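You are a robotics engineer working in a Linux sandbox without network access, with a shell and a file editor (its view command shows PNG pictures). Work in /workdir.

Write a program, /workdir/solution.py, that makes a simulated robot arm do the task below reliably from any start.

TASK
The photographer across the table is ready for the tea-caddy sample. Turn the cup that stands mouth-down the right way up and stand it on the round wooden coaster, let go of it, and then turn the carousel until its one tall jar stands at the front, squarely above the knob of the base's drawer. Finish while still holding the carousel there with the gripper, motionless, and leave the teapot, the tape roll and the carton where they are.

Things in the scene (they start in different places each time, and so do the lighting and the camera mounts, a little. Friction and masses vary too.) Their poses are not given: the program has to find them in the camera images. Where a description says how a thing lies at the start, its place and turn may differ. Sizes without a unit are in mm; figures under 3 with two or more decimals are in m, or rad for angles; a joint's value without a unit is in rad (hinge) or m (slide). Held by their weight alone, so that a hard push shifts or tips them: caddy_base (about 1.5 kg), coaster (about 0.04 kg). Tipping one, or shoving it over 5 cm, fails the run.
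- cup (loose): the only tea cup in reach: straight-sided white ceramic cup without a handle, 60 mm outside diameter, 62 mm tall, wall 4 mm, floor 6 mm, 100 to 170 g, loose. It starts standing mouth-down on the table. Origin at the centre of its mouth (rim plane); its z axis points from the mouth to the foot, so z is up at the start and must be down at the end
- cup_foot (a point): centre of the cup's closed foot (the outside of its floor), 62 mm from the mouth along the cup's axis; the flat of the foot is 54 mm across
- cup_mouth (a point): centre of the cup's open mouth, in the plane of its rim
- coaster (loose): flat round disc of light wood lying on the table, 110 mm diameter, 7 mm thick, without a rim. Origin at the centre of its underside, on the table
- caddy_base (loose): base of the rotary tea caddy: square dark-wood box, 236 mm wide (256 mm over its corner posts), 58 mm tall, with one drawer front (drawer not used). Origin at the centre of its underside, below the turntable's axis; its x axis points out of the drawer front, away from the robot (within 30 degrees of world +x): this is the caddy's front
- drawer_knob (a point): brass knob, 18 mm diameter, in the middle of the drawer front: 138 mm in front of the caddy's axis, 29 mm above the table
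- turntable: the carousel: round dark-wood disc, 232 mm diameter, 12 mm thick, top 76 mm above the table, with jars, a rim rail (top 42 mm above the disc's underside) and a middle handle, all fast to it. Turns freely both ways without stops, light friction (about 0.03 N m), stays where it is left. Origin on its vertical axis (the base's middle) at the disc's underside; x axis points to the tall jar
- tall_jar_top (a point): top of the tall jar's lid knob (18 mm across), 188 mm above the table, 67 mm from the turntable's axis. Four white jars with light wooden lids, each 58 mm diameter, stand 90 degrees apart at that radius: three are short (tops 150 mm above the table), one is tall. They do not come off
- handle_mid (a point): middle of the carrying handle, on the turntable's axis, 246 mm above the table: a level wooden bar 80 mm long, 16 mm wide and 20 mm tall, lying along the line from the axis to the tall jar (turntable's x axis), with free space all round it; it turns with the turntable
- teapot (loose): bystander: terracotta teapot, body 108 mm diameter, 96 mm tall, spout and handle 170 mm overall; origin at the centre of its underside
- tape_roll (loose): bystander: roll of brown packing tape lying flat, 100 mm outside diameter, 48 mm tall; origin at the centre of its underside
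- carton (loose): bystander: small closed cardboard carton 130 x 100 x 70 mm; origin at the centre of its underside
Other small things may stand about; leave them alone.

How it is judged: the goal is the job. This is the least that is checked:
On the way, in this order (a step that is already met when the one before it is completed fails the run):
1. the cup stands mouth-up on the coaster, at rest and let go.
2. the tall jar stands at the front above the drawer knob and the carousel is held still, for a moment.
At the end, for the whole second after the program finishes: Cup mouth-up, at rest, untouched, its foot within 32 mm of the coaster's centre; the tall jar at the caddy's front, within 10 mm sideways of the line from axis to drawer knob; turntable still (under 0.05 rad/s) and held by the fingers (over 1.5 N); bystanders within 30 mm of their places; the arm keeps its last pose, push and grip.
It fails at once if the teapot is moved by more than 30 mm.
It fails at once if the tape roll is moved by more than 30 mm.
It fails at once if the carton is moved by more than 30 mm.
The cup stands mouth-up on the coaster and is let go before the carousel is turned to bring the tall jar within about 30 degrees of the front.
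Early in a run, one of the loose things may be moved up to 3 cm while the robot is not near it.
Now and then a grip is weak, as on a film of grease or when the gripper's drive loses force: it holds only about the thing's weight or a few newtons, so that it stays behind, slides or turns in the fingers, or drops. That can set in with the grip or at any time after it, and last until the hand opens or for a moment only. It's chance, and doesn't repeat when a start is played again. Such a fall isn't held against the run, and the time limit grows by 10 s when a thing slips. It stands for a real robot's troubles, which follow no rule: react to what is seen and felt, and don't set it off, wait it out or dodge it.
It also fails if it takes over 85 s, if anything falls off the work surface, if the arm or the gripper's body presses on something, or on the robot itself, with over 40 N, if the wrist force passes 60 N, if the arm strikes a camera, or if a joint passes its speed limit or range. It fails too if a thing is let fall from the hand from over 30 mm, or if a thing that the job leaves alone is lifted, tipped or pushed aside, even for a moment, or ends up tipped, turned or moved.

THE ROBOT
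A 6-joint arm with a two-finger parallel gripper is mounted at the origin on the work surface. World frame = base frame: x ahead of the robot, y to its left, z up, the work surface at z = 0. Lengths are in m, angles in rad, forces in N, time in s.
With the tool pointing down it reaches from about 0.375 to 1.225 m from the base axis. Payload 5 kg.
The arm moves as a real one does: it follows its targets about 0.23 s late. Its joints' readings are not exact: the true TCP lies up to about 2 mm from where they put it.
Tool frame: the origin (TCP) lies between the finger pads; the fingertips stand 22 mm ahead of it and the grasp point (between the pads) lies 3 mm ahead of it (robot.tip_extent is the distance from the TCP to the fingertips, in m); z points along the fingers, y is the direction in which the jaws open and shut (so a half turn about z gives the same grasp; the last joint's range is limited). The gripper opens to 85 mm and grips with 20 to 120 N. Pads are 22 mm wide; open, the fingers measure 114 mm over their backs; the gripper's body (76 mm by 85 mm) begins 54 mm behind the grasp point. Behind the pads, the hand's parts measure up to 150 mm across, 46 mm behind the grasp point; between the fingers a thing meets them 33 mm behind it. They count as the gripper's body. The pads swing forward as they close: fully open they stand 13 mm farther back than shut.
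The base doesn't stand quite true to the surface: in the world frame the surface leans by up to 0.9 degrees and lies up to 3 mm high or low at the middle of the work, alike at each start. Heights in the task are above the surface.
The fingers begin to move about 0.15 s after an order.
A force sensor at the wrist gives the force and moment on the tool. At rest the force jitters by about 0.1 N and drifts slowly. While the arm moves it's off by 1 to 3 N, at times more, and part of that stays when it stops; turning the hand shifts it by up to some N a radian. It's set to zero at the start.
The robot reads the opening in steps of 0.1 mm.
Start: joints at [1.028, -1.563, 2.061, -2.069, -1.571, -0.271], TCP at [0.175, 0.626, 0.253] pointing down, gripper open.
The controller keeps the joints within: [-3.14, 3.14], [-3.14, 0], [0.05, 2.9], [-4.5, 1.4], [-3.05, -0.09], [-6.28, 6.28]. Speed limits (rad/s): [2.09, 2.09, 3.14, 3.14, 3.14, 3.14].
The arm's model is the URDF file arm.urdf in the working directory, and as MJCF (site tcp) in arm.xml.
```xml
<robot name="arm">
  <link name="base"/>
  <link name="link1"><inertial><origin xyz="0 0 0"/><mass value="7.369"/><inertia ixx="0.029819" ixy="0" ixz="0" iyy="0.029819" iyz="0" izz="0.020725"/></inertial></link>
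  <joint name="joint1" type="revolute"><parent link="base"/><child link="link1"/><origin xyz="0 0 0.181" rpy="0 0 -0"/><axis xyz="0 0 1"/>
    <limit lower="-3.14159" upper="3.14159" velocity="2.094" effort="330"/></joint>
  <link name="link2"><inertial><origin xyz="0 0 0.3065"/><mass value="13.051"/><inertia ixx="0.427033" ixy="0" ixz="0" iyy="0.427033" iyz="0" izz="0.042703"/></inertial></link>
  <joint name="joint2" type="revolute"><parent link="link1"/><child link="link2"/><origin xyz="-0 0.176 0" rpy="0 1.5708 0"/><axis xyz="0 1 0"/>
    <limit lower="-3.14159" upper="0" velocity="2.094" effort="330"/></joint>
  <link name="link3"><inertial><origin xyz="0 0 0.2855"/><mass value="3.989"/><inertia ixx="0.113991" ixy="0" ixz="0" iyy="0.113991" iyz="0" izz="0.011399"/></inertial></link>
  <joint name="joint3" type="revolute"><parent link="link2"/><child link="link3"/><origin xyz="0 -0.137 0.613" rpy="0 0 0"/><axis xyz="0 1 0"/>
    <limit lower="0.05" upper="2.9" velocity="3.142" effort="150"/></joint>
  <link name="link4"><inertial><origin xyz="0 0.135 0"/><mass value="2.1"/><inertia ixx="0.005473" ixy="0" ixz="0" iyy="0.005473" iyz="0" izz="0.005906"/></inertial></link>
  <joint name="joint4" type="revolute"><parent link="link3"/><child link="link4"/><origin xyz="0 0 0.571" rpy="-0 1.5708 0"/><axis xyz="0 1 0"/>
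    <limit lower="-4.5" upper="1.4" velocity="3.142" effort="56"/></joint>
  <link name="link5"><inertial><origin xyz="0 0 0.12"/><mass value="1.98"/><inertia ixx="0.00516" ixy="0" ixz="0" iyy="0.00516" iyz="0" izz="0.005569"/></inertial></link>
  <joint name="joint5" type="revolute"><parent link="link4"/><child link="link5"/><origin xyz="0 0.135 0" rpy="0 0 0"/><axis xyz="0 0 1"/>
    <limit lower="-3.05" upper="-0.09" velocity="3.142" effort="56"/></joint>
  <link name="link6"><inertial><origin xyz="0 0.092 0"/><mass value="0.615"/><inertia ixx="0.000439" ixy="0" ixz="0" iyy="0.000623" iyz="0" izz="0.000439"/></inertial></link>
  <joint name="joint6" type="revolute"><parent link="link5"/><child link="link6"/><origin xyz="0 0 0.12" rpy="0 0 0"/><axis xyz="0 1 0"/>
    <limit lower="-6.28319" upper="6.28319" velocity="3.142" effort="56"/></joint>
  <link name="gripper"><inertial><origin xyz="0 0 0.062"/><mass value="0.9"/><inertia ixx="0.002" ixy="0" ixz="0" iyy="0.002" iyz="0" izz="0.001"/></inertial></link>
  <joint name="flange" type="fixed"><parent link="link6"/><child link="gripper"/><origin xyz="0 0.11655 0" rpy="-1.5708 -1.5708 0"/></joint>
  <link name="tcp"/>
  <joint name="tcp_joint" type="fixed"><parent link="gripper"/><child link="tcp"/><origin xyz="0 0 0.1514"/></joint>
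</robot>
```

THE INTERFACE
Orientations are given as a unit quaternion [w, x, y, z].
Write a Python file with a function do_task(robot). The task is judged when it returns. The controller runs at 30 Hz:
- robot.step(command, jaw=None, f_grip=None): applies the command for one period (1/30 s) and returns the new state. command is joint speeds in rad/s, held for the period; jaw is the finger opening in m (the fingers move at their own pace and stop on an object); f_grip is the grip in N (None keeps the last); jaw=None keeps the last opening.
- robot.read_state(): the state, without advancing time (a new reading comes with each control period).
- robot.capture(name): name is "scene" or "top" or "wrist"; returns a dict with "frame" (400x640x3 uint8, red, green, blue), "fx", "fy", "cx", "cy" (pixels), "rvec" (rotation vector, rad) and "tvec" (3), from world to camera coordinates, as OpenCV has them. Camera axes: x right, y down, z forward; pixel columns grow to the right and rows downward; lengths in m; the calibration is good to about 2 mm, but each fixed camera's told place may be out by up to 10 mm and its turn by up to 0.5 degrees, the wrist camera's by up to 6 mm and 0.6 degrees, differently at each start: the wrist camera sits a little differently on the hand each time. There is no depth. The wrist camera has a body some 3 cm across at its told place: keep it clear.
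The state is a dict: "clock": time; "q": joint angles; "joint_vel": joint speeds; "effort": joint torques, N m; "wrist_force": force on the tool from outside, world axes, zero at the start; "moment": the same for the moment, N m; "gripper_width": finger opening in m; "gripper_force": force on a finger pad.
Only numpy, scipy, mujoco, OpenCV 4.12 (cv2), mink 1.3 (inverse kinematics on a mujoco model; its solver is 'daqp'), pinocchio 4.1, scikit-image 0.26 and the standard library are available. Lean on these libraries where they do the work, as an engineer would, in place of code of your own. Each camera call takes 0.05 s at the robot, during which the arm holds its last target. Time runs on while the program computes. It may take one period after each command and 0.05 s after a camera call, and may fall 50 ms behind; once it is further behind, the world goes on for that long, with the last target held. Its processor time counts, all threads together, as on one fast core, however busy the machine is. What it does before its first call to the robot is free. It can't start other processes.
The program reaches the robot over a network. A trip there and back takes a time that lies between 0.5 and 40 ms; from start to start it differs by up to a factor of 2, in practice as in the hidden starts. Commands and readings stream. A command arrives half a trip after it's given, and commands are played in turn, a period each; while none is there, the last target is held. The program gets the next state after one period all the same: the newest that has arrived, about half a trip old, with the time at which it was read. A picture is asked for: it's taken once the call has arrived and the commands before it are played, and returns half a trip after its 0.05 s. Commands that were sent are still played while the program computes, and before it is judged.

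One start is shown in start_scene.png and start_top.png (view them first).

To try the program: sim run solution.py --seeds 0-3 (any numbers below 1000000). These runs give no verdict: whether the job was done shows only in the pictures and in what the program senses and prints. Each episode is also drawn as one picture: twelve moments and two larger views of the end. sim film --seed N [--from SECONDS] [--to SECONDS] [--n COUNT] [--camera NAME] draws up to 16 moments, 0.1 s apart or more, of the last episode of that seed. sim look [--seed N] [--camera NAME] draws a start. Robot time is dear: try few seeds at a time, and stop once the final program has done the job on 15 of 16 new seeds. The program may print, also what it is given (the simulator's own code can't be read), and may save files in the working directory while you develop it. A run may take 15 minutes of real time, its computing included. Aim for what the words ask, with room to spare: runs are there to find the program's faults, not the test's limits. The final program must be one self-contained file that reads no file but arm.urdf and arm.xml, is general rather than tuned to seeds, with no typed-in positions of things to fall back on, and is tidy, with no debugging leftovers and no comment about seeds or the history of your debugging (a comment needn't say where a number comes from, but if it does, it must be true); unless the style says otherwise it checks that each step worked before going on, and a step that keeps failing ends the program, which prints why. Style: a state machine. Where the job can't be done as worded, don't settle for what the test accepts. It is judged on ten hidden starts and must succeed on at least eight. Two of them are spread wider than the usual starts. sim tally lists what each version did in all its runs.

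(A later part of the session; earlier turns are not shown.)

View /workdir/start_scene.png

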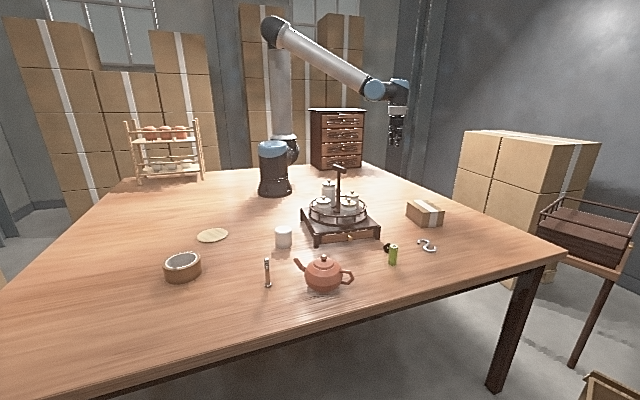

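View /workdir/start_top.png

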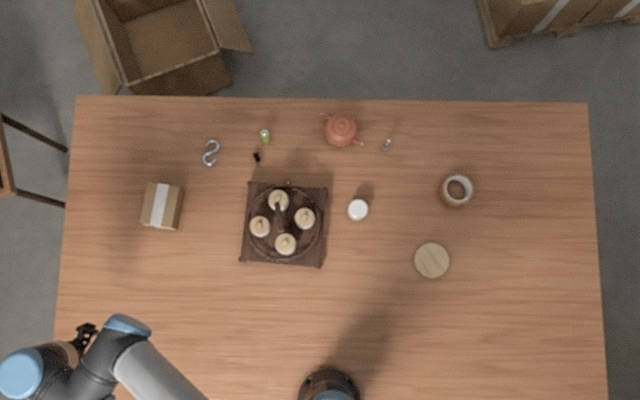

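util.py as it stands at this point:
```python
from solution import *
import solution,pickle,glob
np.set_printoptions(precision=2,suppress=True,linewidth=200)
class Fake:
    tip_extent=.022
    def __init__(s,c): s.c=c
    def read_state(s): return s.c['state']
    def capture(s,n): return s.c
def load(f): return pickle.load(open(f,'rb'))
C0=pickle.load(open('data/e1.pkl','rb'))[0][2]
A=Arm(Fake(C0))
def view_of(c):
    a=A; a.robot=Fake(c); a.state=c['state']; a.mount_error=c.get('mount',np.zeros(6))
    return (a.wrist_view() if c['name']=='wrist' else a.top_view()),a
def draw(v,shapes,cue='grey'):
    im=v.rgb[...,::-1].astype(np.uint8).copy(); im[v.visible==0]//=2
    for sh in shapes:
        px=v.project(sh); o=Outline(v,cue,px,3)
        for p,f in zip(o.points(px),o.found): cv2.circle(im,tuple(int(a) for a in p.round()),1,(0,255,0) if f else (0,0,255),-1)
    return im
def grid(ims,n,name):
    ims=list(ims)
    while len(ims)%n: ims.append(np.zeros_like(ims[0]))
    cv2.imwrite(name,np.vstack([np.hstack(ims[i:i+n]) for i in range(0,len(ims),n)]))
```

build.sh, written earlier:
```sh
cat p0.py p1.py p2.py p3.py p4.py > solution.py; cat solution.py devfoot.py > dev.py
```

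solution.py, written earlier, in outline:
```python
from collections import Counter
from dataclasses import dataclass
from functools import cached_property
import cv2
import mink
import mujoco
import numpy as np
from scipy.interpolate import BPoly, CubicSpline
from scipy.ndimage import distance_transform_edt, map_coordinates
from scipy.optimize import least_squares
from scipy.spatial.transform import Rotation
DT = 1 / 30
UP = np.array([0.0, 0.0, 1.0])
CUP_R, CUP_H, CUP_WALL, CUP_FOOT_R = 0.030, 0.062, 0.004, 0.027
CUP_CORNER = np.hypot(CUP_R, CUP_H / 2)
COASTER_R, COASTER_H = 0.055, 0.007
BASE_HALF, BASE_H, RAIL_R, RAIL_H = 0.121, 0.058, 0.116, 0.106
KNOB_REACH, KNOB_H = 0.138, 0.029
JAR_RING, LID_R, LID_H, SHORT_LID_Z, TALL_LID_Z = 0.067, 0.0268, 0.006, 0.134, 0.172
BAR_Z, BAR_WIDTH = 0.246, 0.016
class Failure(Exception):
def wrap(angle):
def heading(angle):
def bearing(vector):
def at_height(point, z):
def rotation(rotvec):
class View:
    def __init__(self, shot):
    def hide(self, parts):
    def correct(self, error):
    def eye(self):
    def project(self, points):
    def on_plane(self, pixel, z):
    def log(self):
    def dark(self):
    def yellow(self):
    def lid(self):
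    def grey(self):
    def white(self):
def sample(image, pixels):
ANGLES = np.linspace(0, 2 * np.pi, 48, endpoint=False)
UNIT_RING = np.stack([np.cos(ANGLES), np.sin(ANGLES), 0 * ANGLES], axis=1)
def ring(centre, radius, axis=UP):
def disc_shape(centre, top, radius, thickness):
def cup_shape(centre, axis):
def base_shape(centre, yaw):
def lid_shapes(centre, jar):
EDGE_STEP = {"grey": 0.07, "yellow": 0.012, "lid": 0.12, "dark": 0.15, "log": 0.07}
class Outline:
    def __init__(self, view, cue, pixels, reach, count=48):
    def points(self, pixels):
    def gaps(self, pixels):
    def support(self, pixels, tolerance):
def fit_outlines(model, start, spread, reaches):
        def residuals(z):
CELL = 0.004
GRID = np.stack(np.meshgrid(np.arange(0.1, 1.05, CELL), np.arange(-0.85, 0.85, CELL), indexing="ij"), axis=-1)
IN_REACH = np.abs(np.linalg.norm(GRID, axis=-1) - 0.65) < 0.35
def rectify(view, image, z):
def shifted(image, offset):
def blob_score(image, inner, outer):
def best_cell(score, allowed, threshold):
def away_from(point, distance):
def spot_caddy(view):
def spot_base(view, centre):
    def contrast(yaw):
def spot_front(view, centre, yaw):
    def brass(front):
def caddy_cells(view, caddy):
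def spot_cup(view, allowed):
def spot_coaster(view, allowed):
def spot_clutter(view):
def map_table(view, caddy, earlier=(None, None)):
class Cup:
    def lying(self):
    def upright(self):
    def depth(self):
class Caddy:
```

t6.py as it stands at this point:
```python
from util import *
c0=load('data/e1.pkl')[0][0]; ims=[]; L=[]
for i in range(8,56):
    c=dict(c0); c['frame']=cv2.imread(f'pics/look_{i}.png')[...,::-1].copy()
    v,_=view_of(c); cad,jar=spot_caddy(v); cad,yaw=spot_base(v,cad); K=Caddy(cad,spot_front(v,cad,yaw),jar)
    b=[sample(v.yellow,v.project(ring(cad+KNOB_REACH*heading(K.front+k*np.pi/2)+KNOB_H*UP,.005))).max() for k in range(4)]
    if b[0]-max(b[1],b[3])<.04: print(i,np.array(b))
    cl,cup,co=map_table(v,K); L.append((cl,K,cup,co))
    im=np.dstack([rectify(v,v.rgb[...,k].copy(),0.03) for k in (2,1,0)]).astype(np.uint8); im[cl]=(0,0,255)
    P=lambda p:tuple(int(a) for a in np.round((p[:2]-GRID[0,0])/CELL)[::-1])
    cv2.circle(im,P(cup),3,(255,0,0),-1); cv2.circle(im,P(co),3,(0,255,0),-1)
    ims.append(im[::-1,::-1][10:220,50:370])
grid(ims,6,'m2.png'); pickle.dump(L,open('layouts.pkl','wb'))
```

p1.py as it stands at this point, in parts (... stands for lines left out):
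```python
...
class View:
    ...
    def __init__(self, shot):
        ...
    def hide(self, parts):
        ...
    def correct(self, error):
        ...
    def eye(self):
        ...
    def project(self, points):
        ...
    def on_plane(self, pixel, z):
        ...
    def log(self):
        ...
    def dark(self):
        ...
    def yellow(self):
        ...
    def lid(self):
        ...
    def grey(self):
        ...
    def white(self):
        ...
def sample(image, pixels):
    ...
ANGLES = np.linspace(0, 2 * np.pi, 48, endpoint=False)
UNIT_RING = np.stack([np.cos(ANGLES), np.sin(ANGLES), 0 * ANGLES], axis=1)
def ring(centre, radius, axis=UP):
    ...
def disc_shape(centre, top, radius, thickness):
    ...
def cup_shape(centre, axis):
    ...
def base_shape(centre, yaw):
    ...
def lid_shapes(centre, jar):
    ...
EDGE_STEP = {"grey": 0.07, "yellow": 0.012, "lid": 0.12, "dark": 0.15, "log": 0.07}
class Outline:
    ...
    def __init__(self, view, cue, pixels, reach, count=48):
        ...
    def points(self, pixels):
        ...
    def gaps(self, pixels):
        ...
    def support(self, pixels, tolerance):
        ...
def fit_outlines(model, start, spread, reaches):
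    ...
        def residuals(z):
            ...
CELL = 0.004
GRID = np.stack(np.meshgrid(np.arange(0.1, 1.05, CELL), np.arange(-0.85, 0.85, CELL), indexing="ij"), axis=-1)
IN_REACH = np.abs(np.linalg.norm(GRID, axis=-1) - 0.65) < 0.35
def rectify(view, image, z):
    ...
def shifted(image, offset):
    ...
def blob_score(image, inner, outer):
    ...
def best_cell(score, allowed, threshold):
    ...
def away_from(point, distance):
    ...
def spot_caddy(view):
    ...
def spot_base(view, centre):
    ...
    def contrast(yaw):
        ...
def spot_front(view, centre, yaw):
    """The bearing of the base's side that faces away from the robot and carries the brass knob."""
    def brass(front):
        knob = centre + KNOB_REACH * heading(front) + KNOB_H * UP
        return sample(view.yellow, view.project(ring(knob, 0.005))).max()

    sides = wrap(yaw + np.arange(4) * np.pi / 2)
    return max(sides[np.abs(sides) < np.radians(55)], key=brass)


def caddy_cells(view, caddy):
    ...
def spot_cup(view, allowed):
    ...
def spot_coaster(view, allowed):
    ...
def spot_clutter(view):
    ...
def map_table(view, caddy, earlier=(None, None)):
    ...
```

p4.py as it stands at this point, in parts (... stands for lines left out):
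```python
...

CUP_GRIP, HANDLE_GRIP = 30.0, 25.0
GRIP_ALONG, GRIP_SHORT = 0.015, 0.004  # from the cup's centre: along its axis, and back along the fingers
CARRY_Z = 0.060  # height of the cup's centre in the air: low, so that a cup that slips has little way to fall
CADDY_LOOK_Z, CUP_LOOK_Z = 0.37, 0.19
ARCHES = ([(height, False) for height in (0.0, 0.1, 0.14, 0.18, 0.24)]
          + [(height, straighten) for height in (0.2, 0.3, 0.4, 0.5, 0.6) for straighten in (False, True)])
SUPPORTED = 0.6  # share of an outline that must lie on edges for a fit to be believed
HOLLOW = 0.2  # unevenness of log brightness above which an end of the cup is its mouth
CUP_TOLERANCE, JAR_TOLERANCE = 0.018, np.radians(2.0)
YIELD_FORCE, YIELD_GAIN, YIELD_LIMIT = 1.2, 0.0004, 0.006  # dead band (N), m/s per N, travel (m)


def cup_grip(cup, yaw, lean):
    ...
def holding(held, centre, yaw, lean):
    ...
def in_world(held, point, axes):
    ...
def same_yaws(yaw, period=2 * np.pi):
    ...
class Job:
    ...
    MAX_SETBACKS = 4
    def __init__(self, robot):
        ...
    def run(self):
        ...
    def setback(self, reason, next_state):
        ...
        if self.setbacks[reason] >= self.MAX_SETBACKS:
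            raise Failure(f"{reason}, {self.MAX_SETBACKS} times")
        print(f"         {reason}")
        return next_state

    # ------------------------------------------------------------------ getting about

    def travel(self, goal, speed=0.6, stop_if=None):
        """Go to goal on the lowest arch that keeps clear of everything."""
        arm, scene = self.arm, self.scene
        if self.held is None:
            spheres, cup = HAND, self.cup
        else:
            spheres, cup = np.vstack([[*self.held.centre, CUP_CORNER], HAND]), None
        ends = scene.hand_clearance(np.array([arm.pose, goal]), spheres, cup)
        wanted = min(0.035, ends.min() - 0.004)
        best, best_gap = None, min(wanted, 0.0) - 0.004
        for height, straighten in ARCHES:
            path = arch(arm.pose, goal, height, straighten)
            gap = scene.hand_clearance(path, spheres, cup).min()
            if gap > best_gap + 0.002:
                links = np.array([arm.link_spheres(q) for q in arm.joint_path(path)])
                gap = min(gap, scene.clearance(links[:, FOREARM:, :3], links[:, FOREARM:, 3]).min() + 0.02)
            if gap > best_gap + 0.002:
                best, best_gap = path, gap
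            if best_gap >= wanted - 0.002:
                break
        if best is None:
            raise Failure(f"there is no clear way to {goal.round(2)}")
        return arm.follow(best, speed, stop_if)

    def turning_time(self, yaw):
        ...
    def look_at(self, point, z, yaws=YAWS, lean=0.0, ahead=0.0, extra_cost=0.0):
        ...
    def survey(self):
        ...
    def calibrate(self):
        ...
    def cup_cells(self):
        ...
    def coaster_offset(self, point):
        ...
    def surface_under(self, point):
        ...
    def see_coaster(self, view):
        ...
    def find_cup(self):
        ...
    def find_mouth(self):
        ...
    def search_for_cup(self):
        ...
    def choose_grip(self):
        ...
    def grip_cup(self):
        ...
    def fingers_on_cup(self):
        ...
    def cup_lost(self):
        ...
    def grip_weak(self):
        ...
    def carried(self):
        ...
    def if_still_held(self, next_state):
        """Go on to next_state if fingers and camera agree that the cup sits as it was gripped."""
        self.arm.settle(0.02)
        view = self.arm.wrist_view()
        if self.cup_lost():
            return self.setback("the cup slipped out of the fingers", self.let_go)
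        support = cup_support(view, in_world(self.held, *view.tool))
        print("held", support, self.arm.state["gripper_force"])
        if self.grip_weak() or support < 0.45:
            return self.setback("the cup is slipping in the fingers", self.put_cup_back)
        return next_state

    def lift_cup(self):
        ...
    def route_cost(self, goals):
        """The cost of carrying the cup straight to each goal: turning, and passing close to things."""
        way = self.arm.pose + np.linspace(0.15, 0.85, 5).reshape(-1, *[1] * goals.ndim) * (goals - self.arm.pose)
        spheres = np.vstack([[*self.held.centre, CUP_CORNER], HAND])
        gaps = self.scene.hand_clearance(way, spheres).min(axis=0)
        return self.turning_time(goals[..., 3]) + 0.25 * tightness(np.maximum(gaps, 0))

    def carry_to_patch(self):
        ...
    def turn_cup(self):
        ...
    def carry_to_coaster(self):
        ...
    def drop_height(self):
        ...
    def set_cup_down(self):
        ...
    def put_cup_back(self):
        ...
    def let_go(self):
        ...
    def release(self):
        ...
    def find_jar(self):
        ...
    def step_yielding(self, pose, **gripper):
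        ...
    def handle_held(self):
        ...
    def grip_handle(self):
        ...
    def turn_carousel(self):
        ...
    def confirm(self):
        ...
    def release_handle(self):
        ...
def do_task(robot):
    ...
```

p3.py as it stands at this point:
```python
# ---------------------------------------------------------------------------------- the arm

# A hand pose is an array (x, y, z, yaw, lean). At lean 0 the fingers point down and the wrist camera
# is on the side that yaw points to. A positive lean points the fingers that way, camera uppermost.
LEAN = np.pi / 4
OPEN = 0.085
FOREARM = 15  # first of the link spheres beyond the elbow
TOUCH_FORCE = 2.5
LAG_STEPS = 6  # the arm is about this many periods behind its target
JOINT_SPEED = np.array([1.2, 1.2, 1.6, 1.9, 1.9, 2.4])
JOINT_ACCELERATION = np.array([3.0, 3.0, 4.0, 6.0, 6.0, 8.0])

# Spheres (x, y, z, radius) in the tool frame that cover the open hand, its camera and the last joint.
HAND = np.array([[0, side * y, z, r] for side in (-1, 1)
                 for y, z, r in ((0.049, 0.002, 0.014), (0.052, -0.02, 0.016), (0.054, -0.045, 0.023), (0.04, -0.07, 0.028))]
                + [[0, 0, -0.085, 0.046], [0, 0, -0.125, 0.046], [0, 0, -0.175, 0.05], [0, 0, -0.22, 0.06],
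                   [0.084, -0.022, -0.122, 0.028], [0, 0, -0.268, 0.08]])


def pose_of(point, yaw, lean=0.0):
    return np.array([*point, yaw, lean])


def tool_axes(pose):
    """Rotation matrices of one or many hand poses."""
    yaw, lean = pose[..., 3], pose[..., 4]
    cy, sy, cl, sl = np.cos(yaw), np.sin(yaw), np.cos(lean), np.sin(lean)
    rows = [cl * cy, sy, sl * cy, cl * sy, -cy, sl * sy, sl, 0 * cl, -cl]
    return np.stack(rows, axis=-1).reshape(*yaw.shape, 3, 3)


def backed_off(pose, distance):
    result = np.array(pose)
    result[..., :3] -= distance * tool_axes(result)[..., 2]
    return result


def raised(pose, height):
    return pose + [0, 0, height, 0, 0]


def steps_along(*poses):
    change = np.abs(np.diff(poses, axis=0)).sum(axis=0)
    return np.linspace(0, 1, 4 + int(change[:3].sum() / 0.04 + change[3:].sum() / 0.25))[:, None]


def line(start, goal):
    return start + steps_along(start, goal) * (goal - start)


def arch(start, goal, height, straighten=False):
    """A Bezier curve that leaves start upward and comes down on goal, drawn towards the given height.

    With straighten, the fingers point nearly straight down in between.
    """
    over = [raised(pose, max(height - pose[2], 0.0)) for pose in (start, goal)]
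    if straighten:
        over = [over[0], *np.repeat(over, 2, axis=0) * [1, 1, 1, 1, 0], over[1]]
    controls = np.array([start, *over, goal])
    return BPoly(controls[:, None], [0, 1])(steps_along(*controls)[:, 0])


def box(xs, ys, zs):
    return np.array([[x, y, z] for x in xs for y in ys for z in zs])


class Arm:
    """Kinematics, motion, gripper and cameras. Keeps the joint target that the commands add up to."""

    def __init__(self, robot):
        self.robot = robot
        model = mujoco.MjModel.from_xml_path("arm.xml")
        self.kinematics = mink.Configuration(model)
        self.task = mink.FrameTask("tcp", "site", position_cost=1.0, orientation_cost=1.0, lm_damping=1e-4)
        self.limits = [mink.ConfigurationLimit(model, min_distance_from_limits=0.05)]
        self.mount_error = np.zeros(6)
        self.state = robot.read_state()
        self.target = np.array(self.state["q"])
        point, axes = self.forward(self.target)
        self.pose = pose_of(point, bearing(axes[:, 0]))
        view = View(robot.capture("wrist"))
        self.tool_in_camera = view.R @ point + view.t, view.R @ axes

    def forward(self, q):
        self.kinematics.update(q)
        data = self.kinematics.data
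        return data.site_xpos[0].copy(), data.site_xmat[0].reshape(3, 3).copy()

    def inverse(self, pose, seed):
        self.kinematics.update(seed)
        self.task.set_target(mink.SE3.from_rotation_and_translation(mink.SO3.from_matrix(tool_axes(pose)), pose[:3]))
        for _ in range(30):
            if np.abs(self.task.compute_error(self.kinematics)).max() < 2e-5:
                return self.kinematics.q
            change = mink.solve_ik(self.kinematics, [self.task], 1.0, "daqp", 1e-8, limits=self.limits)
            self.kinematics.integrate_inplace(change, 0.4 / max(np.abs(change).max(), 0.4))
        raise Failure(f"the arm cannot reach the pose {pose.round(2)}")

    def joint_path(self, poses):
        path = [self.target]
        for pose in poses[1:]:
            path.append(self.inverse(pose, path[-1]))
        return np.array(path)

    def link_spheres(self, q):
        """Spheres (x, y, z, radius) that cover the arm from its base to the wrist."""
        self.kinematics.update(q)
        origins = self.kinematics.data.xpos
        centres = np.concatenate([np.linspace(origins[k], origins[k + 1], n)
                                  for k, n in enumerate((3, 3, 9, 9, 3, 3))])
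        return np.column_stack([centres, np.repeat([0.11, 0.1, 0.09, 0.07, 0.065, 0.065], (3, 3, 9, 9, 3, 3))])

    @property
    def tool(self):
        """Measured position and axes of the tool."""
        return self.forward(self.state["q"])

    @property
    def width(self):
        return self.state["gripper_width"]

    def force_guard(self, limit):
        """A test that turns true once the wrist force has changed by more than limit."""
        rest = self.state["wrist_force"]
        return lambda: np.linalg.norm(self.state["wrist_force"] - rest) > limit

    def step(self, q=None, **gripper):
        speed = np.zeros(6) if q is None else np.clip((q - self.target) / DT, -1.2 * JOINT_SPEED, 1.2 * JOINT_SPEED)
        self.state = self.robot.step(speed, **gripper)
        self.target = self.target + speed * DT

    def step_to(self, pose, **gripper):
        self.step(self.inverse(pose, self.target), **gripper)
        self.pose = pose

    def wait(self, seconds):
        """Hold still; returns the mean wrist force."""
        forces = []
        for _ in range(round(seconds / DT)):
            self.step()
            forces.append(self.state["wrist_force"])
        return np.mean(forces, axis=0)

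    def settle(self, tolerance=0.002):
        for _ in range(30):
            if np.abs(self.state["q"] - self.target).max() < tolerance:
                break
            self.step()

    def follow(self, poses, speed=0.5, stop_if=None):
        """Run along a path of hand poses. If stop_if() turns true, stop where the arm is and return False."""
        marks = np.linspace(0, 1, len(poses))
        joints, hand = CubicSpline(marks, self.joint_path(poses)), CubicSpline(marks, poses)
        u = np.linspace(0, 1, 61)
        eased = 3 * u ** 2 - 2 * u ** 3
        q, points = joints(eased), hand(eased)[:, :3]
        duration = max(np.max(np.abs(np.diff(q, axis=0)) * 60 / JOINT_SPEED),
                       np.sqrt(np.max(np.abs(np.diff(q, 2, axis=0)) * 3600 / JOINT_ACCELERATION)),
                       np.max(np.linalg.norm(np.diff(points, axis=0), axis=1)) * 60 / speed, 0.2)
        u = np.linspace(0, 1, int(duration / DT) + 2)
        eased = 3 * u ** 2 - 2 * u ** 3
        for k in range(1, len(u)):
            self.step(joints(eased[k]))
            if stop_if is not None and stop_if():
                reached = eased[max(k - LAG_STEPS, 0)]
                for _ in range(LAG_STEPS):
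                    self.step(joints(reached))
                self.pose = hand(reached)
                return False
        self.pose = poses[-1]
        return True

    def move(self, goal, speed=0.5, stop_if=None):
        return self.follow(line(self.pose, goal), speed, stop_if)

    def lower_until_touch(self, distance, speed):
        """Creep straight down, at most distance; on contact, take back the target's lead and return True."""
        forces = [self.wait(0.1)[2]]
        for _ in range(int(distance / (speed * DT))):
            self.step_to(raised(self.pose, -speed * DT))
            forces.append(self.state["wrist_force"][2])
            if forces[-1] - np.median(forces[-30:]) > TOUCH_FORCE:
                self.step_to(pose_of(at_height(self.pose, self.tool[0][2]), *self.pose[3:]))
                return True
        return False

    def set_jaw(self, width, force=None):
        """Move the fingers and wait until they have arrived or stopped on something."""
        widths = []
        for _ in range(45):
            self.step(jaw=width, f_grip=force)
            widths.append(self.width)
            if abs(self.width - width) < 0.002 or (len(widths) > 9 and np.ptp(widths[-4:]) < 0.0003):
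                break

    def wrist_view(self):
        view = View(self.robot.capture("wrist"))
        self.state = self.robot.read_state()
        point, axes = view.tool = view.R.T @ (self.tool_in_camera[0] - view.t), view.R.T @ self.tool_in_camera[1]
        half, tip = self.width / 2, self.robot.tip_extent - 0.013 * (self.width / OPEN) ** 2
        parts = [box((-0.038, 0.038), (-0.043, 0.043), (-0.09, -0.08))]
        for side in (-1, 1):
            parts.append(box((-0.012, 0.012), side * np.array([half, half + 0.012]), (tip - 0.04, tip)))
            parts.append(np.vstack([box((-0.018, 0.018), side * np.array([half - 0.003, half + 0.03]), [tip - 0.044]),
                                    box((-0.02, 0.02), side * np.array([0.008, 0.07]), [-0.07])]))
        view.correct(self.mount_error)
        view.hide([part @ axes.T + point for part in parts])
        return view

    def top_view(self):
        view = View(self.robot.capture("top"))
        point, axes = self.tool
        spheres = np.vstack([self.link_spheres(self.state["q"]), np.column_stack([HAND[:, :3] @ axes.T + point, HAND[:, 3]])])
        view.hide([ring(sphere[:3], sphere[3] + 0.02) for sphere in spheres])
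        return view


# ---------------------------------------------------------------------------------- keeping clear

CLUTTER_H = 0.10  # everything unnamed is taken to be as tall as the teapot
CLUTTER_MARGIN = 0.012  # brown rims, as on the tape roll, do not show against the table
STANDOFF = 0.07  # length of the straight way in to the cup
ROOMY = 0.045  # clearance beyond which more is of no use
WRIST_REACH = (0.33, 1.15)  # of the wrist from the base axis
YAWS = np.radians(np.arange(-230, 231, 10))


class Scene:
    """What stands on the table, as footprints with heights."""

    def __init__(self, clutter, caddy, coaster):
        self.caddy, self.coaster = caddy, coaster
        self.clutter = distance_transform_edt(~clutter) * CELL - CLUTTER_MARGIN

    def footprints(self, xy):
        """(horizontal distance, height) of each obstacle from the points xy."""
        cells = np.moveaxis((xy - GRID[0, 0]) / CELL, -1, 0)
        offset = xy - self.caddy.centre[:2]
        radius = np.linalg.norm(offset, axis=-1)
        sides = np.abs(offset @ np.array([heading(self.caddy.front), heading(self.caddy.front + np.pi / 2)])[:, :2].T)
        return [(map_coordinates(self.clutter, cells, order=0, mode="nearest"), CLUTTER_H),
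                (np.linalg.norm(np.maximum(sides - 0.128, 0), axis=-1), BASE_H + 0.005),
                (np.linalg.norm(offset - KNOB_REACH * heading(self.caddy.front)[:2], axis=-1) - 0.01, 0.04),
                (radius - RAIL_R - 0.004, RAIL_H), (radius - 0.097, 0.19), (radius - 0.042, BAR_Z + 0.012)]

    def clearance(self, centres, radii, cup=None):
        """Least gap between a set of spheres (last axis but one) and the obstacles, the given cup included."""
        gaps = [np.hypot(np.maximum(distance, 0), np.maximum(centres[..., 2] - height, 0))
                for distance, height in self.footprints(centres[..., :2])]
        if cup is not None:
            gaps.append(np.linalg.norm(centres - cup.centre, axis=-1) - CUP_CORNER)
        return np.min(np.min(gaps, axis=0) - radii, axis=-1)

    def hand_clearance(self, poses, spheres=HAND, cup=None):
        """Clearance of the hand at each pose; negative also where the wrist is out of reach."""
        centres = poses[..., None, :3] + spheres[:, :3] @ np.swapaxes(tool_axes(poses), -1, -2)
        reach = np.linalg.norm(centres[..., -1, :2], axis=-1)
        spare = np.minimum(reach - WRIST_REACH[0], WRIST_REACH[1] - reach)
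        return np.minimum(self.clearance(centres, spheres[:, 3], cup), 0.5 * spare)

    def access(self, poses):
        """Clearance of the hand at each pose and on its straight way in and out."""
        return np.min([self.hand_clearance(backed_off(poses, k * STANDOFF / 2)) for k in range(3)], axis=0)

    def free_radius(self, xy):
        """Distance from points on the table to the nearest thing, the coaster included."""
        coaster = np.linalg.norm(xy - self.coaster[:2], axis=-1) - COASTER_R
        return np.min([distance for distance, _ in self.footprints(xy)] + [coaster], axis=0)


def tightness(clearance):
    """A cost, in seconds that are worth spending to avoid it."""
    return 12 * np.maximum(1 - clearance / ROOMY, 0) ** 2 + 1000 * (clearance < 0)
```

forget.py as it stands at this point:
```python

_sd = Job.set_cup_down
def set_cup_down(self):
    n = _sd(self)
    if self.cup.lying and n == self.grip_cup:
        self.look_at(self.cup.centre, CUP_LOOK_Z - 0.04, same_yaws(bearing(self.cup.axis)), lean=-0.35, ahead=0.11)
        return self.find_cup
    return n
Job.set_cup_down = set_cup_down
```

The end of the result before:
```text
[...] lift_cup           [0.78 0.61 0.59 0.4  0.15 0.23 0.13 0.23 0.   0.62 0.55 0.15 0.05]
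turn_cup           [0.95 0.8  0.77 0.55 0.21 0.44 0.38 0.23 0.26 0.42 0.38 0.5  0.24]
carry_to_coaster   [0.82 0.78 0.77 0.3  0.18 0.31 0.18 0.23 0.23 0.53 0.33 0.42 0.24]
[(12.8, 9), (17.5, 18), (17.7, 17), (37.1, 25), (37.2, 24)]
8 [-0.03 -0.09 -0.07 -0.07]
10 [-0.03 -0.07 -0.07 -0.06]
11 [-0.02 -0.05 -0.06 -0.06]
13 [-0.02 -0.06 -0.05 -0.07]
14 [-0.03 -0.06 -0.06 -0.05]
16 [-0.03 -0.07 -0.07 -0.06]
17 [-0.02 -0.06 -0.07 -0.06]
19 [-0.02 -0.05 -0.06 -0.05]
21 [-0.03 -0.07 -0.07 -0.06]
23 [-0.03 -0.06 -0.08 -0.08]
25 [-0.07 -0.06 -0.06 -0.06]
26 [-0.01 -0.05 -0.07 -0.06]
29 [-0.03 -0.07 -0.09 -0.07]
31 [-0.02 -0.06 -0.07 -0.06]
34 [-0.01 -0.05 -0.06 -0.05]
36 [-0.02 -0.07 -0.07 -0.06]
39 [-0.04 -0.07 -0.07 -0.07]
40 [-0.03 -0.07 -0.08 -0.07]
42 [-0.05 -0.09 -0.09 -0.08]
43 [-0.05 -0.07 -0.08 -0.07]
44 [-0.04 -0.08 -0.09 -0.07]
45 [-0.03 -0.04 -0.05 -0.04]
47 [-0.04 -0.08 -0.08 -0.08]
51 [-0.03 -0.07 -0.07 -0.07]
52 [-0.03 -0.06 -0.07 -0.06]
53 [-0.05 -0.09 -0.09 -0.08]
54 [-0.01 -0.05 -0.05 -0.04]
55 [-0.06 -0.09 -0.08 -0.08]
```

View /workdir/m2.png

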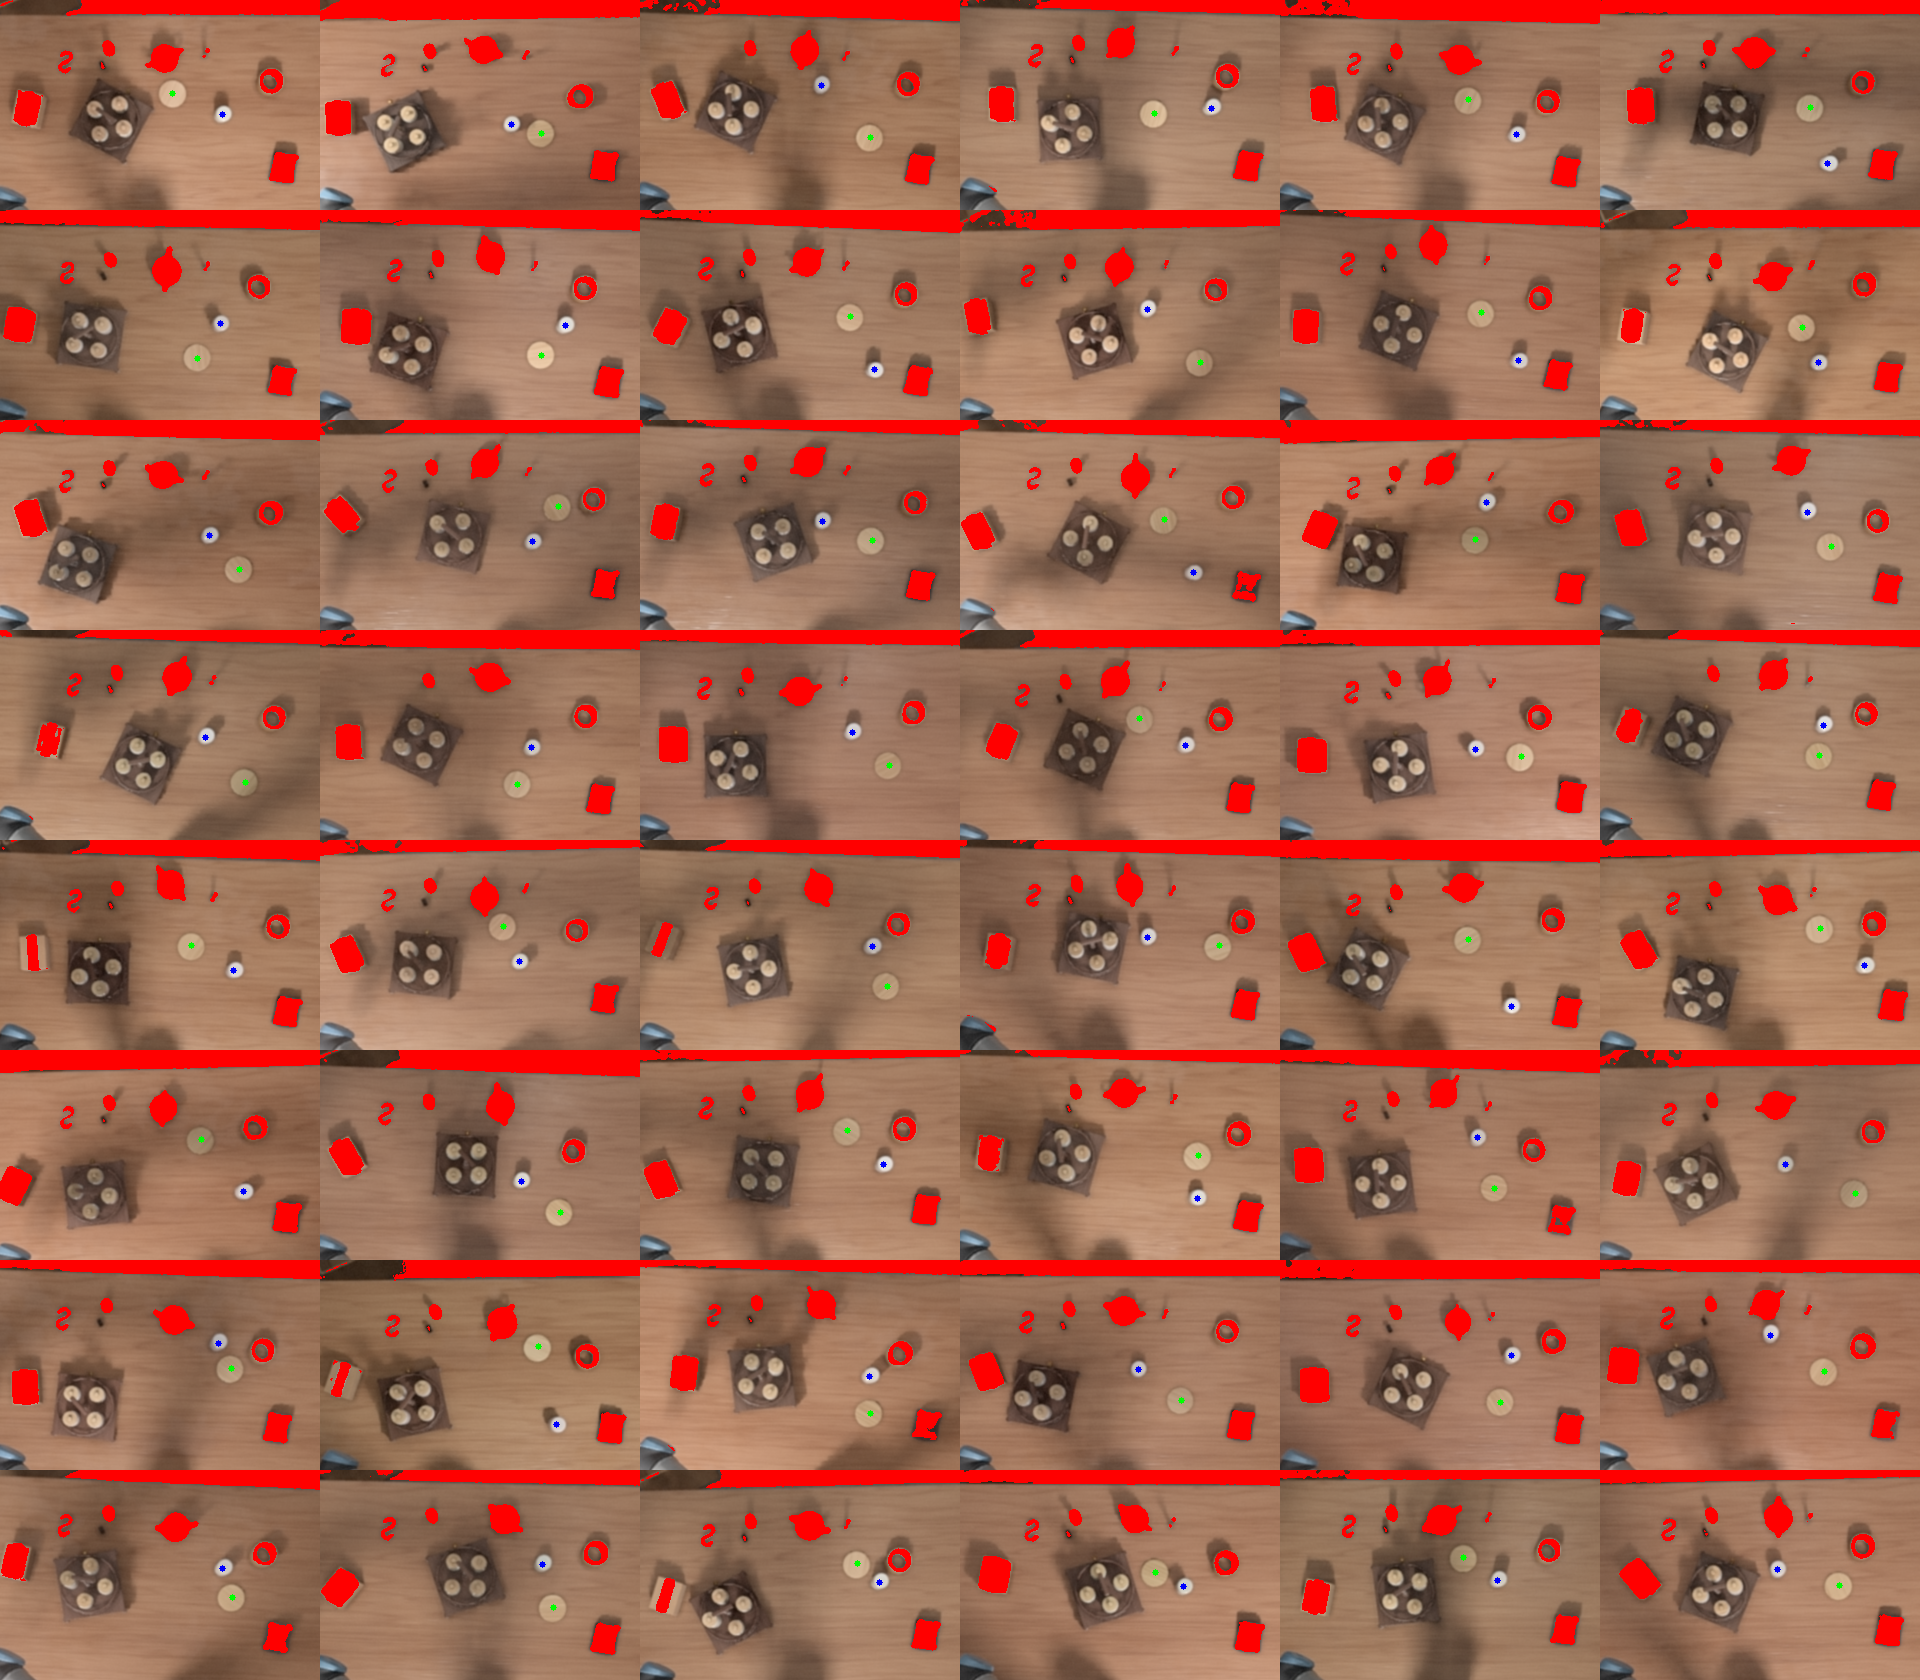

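```bash
cd /workdir; sed -i 's/np.radians(55)\], key=brass/np.radians(50)], key=brass/' p1.py; sed -i 's/support < 0.45:/support < 0.55:/' p4.py; sh build.sh
cat > mock.py <<'E'
import solution as S, pickle, sys, io, contextlib, numpy as np, time
from solution import *
from util import C0,Fake
from multiprocessing import Pool
L=pickle.load(open('layouts.pkl','rb'))
K=Arm(Fake(C0))
class V:
    def __init__(s,arm): s.tool=arm.tool; s.eye=s.tool[0]+s.tool[1]@[.084,-.022,-.122]
class Rob:
    tip_extent=.022
    def __init__(s,i,seed):
        s.rng=np.random.default_rng(seed*100+i); cl,cad,cup,co=L[i]
        s.cad=Caddy(cad.centre,cad.front,cad.front+s.rng.uniform(1,5.3)); s.cl,s.co=cl,co
        s.scene=Scene(cl,s.cad,co); s.cup=Cup(at_height(cup,.031),-UP); s.held=None
        s.q=C0['state']['q'].copy(); s.t=0; s.w=.085; s.jaw=.085; s.F=np.zeros(3); s.gap=1; s.where=None; s.bar=None; s.cupgap=1; s.zmax=0
        s.drop=s.rng.uniform(0,8) if seed else 1e9; s.dropped=False; s.qs=[]
    def capture(s,n): return C0
    def read_state(s): return dict(clock=s.t,q=s.q.copy(),wrist_force=s.F,gripper_width=s.w,gripper_force=30. if s.held or s.bar is not None else 0.)
    def step(s,v,jaw=None,f_grip=None):
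        s.q=s.q+v*DT; s.t+=DT; s.qs.append(s.q); p,R=K.forward(s.q)
        if jaw is not None: s.jaw=jaw
        if s.jaw>.07: s.dropped=False
        lo=.06 if np.linalg.norm(p-s.cup.centre)<.03 and not s.dropped else .016 if np.linalg.norm(p-s.cad.centre-.256*UP)<.01 else 0
        s.w=max(lo,s.w+np.clip(s.jaw-s.w,-.005,.005)); s.F=np.zeros(3)
        if lo==.06 and s.w==lo:
            if not s.held: s.held=Cup(R.T@(s.cup.centre-p),R.T@s.cup.axis)
            s.cup=in_world(s.held,p,R); surf=.007*(np.linalg.norm((s.cup.centre-s.co)[:2])<.055); s.zmax=max(s.zmax,s.cup.centre[2])
            s.F=UP*max(0,surf-s.cup.centre[2]+s.cup.depth)*2e4; s.drop-=DT
            if s.drop<0:
                s.drop=1e9; s.dropped=True; s.held=None
                while True:
                    c=at_height(s.cup.centre+s.rng.normal(0,.04,3),.031)
                    if s.scene.clearance(c[None],0.)>.03: break
                c[2]+=.007*(np.linalg.norm((c-s.co)[:2])<.055)
                s.cup=Cup(c,[UP,-UP,heading(s.rng.uniform(0,7)),heading(s.rng.uniform(0,7))][s.rng.integers(4)])
        else: s.held=None
        if lo==.016 and s.w==lo:
            if s.bar is None: s.bar=s.cad.jar-bearing(R[:,0])
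            s.cad.jar=s.bar+bearing(R[:,0])
        else: s.bar=None
        if np.linalg.norm((p-s.cad.centre)[:2])>.03:
            g=s.scene.clearance(HAND[:,:3]@R.T+p,HAND[:,3])
            if g<s.gap: s.gap,s.where=g,round(s.t,1)
        return s.read_state()
def one(a):
    r=Rob(*a); Arm.wrist_view=Arm.top_view=lambda s:V(s)
    S.spot_caddy=lambda v:(r.cad.centre,r.cad.jar); S.spot_base=lambda v,c:(c,0); S.spot_front=lambda *a:r.cad.front
    S.map_table=lambda *a:(r.cl,at_height(r.cup.centre,0),r.co); S.calibrate_on_lids=lambda *a:(r.cad.centre,r.cad.jar,np.zeros(6),1)
    S.fit_coaster=lambda *a:(r.co,1); S.spot_cup=lambda *a:at_height(r.cup.centre,0); S.cup_support=lambda *a:1
    S.fit_cup=lambda v,g,*a:(Cup(r.cup.centre,(at_height(r.cup.axis,0) if r.cup.lying else UP)*np.sign(g.axis@r.cup.axis*np.sign(r.cup.axis[2] if not r.cup.lying else 1))),float(g.lying==r.cup.lying))
    S.fit_any_cup=lambda v,c:(Cup(r.cup.centre,-r.cup.axis if r.cup.lying else -UP),1)
    S.hollowness=lambda v,c,o:float(o@r.cup.axis>0); S.fit_lids=lambda v,c,j:(r.cad.centre,j+wrap(r.cad.jar-j),1); S.fit_front=lambda *a:(r.cad.front,True)
    o=io.StringIO()
    with contextlib.redirect_stdout(o): S.do_task(r)
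    o=o.getvalue(); q=np.array(r.qs)
    return a,r.t,r.gap,r.where,r.zmax,q.min(0),q.max(0),o
if __name__=='__main__':
    if len(sys.argv)>2: print(one((int(sys.argv[1]),int(sys.argv[2])))[-1]); sys.exit()
    for seed in range(int(sys.argv[1])):
        R=Pool(4).map(one,[(i,seed) for i in range(48)])
        print('seed',seed,'time',np.percentile([r[1] for r in R],[0,50,90,100]),np.min([r[5] for r in R],0),np.max([r[6] for r in R],0))
        for a,t,g,w,z,_,_,o in R:
            if 'Done' not in o or g<.02 or z>.08 or t>62: print('  ',a,'t %.0f gap %.0f at %s zmax %.0f grips %d'%(t,g*1e3,w,z*1e3,o.count('lift_cup')),'' if 'Done' in o else o.splitlines()[-1])
E
time OMP_NUM_THREADS=1 python mock.py 5
```

```text
seed 0 time [33.77 37.48 40.15 43.9 ] [-1.6  -2.11  1.61 -3.89 -2.36 -5.34] [ 1.03 -0.96  2.71 -1.41 -0.79  3.61]
   (17, 0) t 37 gap 31 at 18.1 zmax 107 grips 2 
   (36, 0) t 44 gap 36 at 23.9 zmax 107 grips 2 
   (46, 0) t 35 gap 34 at 18.1 zmax 107 grips 2 
seed 1 time [28.07 42.18 48.76 55.83] [-1.63 -2.11  1.61 -3.89 -2.36 -5.38] [ 1.03 -0.96  2.74 -1.38 -0.79  3.54]
   (2, 1) t 49 gap 28 at 28.7 zmax 183 grips 3 
   (17, 1) t 30 gap 48 at 8.5 zmax 106 grips 2 
   (21, 1) t 39 gap 31 at 26.5 zmax 137 grips 2 
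   (34, 1) t 46 gap 42 at 9.0 zmax 183 grips 3 
   (44, 1) t 45 gap 19 at 16.1 zmax 60 grips 3 
   (46, 1) t 36 gap 45 at 26.9 zmax 107 grips 2 
seed 2 time [29.37 43.58 51.77 55.9 ] [-1.6  -2.11  1.6  -3.89 -2.36 -5.49] [ 1.03 -0.93  2.71 -1.36 -0.79  3.76]
   (17, 2) t 45 gap 31 at 18.1 zmax 107 grips 3 
   (19, 2) t 46 gap 50 at 21.1 zmax 183 grips 2 
   (40, 2) t 39 gap 17 at 14.7 zmax 60 grips 2 
   (42, 2) t 53 gap 28 at 16.5 zmax 182 grips 4 
   (46, 2) t 32 gap 47 at 22.3 zmax 107 grips 2 
seed 3 time [30.6  45.83 51.48 52.27] [-1.57 -2.11  1.72 -3.91 -2.36 -4.96] [ 1.03 -1.01  2.72 -1.45 -0.79  4.33]
   (17, 3) t 31 gap 44 at 15.2 zmax 107 grips 2 
   (21, 3) t 52 gap 29 at 31.5 zmax 183 grips 4 
   (46, 3) t 48 gap 36 at 37.7 zmax 107 grips 3 
seed 4 time [17.4  43.58 52.42 57.23] [-1.69 -2.12  1.52 -3.91 -2.36 -5.34] [ 1.03 -0.94  2.74 -1.37 -0.79  4.29]
   (7, 4) t 17 gap 30 at 11.2 zmax 60 grips 1 Stopped: there is no room for the hand beside the cup.
   (17, 4) t 40 gap 33 at 22.7 zmax 107 grips 3 
   (19, 4) t 42 gap 18 at 24.0 zmax 60 grips 3 
   (20, 4) t 49 gap 39 at 17.6 zmax 182 grips 3 
   (21, 4) t 37 gap 15 at 23.4 zmax 76 grips 2 
   (38, 4) t 44 gap 19 at 25.7 zmax 60 grips 3 
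   (46, 4) t 54 gap 29 at 36.1 zmax 107 grips 4 
   (47, 4) t 52 gap 17 at 27.4 zmax 60 grips 3 

real	0m31.148s
user	1m49.666s
sys	0m2.107s
```

```bash
cd /workdir; python - <<'E'
def rep(a,b):
    global s
    assert a in s, a
    s=s.replace(a,b)
s=open('p3.py').read()
rep("def arch(start, goal, height, straighten=False):","def arch(start, goal, height=0.0, straighten=False, bow=0.0):")
rep("With straighten, the fingers point nearly straight down in between.","With straighten, the fingers point nearly straight down in between; bow bends the curve to the left.")
rep('''    over = [raised(pose, max(height - pose[2], 0.0)) for pose in (start, goal)]
''','''    aside = [*bow * heading(bearing(goal - start) + np.pi / 2), 0, 0]
    over = [raised(pose, max(height - pose[2], 0.0)) + aside for pose in (start, goal)]
''')
open('p3.py','w').write(s)
s=open('p4.py').read()
a,b=s.index("ARCHES = "),s.index("SUPPORTED = 0.6")
s=s[:a]+'''LOW_ROUTES = [dict(bow=bow) for bow in (0.0, 0.04, -0.04, 0.08, -0.08, 0.14, -0.14)]
HIGH_ROUTES = ([dict(height=height) for height in (0.0, 0.1, 0.14, 0.18)]
               + [dict(height=height, straighten=straighten)
                  for height in (0.24, 0.32, 0.4, 0.5, 0.6) for straighten in (False, True)])
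'''+s[b:]
rep('''            spheres, cup = HAND, self.cup
''','''            spheres, cup, routes, wanted = HAND, self.cup, HIGH_ROUTES, 0.035
''')
rep('''            spheres, cup = np.vstack([[*self.held.centre, CUP_CORNER], HAND]), None
''','''            spheres, cup, routes, wanted = self.loaded_hand(), None, LOW_ROUTES + HIGH_ROUTES, 0.025
''')
rep("wanted = min(0.035, ends","wanted = min(wanted, ends")
rep('''        for height, straighten in ARCHES:
            path = arch(arm.pose, goal, height, straighten)
''','''        for route in routes:
            path = arch(arm.pose, goal, **route)
''')
rep('''        spheres = np.vstack([[*self.held.centre, CUP_CORNER], HAND])
        gaps = self.scene.hand_clearance(way, spheres)''','''        gaps = self.scene.hand_clearance(way, self.loaded_hand())''')
rep('''    def travel(''','''    def loaded_hand(self):
        return np.vstack([[*self.held.centre, CUP_CORNER], HAND])

    def travel(''')
rep("on the lowest arch that","on the lowest route that")
open('p4.py','w').write(s)
s=open('forget.py').read()
rep("        return self.find_cup","        self.look_at(self.cup.centre, CUP_LOOK_Z - 0.04, same_yaws(bearing(-self.cup.axis)), lean=-0.35, ahead=0.11)\n        return self.find_cup")
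open('forget.py','w').write(s)
E
sh build.sh; OMP_NUM_THREADS=1 python mock.py 3; sim run dev_forget.py --seeds 1,14,27,44 | cut -c1-170
```

```text
seed 0 time [33.77 37.48 40.15 44.17] [-1.6  -2.11  1.61 -3.89 -2.36 -5.34] [ 1.03 -0.96  2.71 -1.41 -0.79  3.61]
seed 1 time [28.07 42.18 49.   55.83] [-1.63 -2.11  1.61 -3.89 -2.36 -5.38] [ 1.03 -0.96  2.75 -1.4  -0.79  3.54]
   (21, 1) t 39 gap 24 at 23.8 zmax 107 grips 2 
   (44, 1) t 45 gap 19 at 16.1 zmax 60 grips 3 
seed 2 time [29.37 43.57 51.7  55.9 ] [-1.6  -2.11  1.6  -3.89 -2.36 -5.49] [ 1.03 -0.93  2.71 -1.36 -0.79  3.76]
   (40, 2) t 39 gap 17 at 14.7 zmax 60 grips 2 
seed 1: stopped at 0.06 s: the program stopped with an error, or used up its computing time (0.06 s)
  peaks (forces smoothed over 0.04 s; joint_speed as a share of its limit): {'wrist_N': 0.01, 'joint_speed': 0.0}
  printed:
    Traceback (most recent call last):
      File "/workdir/dev_forget.py", line 1271, in do_task
        name='data/r%03d_%03d.pkl'%(len(os.listdir('data')),int(abs(r.caps[0]['tvec'][0])*1e6)%1000)
                                                                    ~~~~~~^^^
    IndexError: list index out of range
    Traceback (most recent call last):
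      File "/workdir/dev_forget.py", line 1267, in do_task
        r.job=Job(r); r.job.run()
              ~~~^^^
      File "/workdir/dev_forget.py", line 793, in __init__
        self.arm = Arm(robot)
                   ~~~^^^^^^^
      File "/workdir/dev_forget.py", line 551, in __init__
        view = View(robot.capture("wrist"))
                    ~~~~~~~~~~~~~^^^^^^^^^
      File "/workdir/dev_forget.py", line 1258, in capture
        j=s.job; d['mount']=j.arm.mount_error.copy(); d['pose']=j.arm.pose.copy()
                            ^^^^^
    AttributeError: 'NoneType' object has no attribute 'arm'
seed 14: stopped at 0.06 s: the program stopped with an error, or used up its computing time (0.06 s)
  peaks (forces smoothed over 0.04 s; joint_speed as a share of its limit): {'wrist_N': 0.01, 'joint_speed': 0.0}
  printed:
    Traceback (most recent call last):
      File "/workdir/dev_forget.py", line 1271, in do_task
        name='data/r%03d_%03d.pkl'%(len(os.listdir('data')),int(abs(r.caps[0]['tvec'][0])*1e6)%1000)
                                                                    ~~~~~~^^^
    IndexError: list index out of range
    Traceback (most recent call last):
      File "/workdir/dev_forget.py", line 1267, in do_task
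        r.job=Job(r); r.job.run()
              ~~~^^^
      File "/workdir/dev_forget.py", line 793, in __init__
        self.arm = Arm(robot)
                   ~~~^^^^^^^
      File "/workdir/dev_forget.py", line 551, in __init__
        view = View(robot.capture("wrist"))
                    ~~~~~~~~~~~~~^^^^^^^^^
      File "/workdir/dev_forget.py", line 1258, in capture
        j=s.job; d['mount']=j.arm.mount_error.copy(); d['pose']=j.arm.pose.copy()
                            ^^^^^
    AttributeError: 'NoneType' object has no attribute 'arm'
seed 27: stopped at 0.06 s: the program stopped with an error, or used up its computing time (0.06 s)
  peaks (forces smoothed over 0.04 s; joint_speed as a share of its limit): {'wrist_N': 0.01, 'joint_speed': 0.0}
  printed:
    Traceback (most recent call last):
      File "/workdir/dev_forget.py", line 1271, in do_task
        name='data/r%03d_%03d.pkl'%(len(os.listdir('data')),int(abs(r.caps[0]['tvec'][0])*1e6)%1000)
                                                                    ~~~~~~^^^
    IndexError: list index out of range
    Traceback (most recent call last):
      File "/workdir/dev_forget.py", line 1267, in do_task
        r.job=Job(r); r.job.run()
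              ~~~^^^
      File "/workdir/dev_forget.py", line 793, in __init__
        self.arm = Arm(robot)
                   ~~~^^^^^^^
      File "/workdir/dev_forget.py", line 551, in __init__
        view = View(robot.capture("wrist"))
                    ~~~~~~~~~~~~~^^^^^^^^^
      File "/workdir/dev_forget.py", line 1258, in capture
        j=s.job; d['mount']=j.arm.mount_error.copy(); d['pose']=j.arm.pose.copy()
                            ^^^^^
    AttributeError: 'NoneType' object has no attribute 'arm'
seed 44: stopped at 0.06 s: the program stopped with an error, or used up its computing time (0.06 s)
  peaks (forces smoothed over 0.04 s; joint_speed as a share of its limit): {'wrist_N': 0.01, 'joint_speed': 0.0}
  printed:
    Traceback (most recent call last):
      File "/workdir/dev_forget.py", line 1271, in do_task
        name='data/r%03d_%03d.pkl'%(len(os.listdir('data')),int(abs(r.caps[0]['tvec'][0])*1e6)%1000)
                                                                    ~~~~~~^^^
    IndexError: list index out of range
    Traceback (most recent call last):
      File "/workdir/dev_forget.py", line 1267, in do_task
        r.job=Job(r); r.job.run()
              ~~~^^^
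      File "/workdir/dev_forget.py", line 793, in __init__
        self.arm = Arm(robot)
                   ~~~^^^^^^^
      File "/workdir/dev_forget.py", line 551, in __init__
        view = View(robot.capture("wrist"))
                    ~~~~~~~~~~~~~^^^^^^^^^
      File "/workdir/dev_forget.py", line 1258, in capture
        j=s.job; d['mount']=j.arm.mount_error.copy(); d['pose']=j.arm.pose.copy()
                            ^^^^^
    AttributeError: 'NoneType' object has no attribute 'arm'
4 run
```

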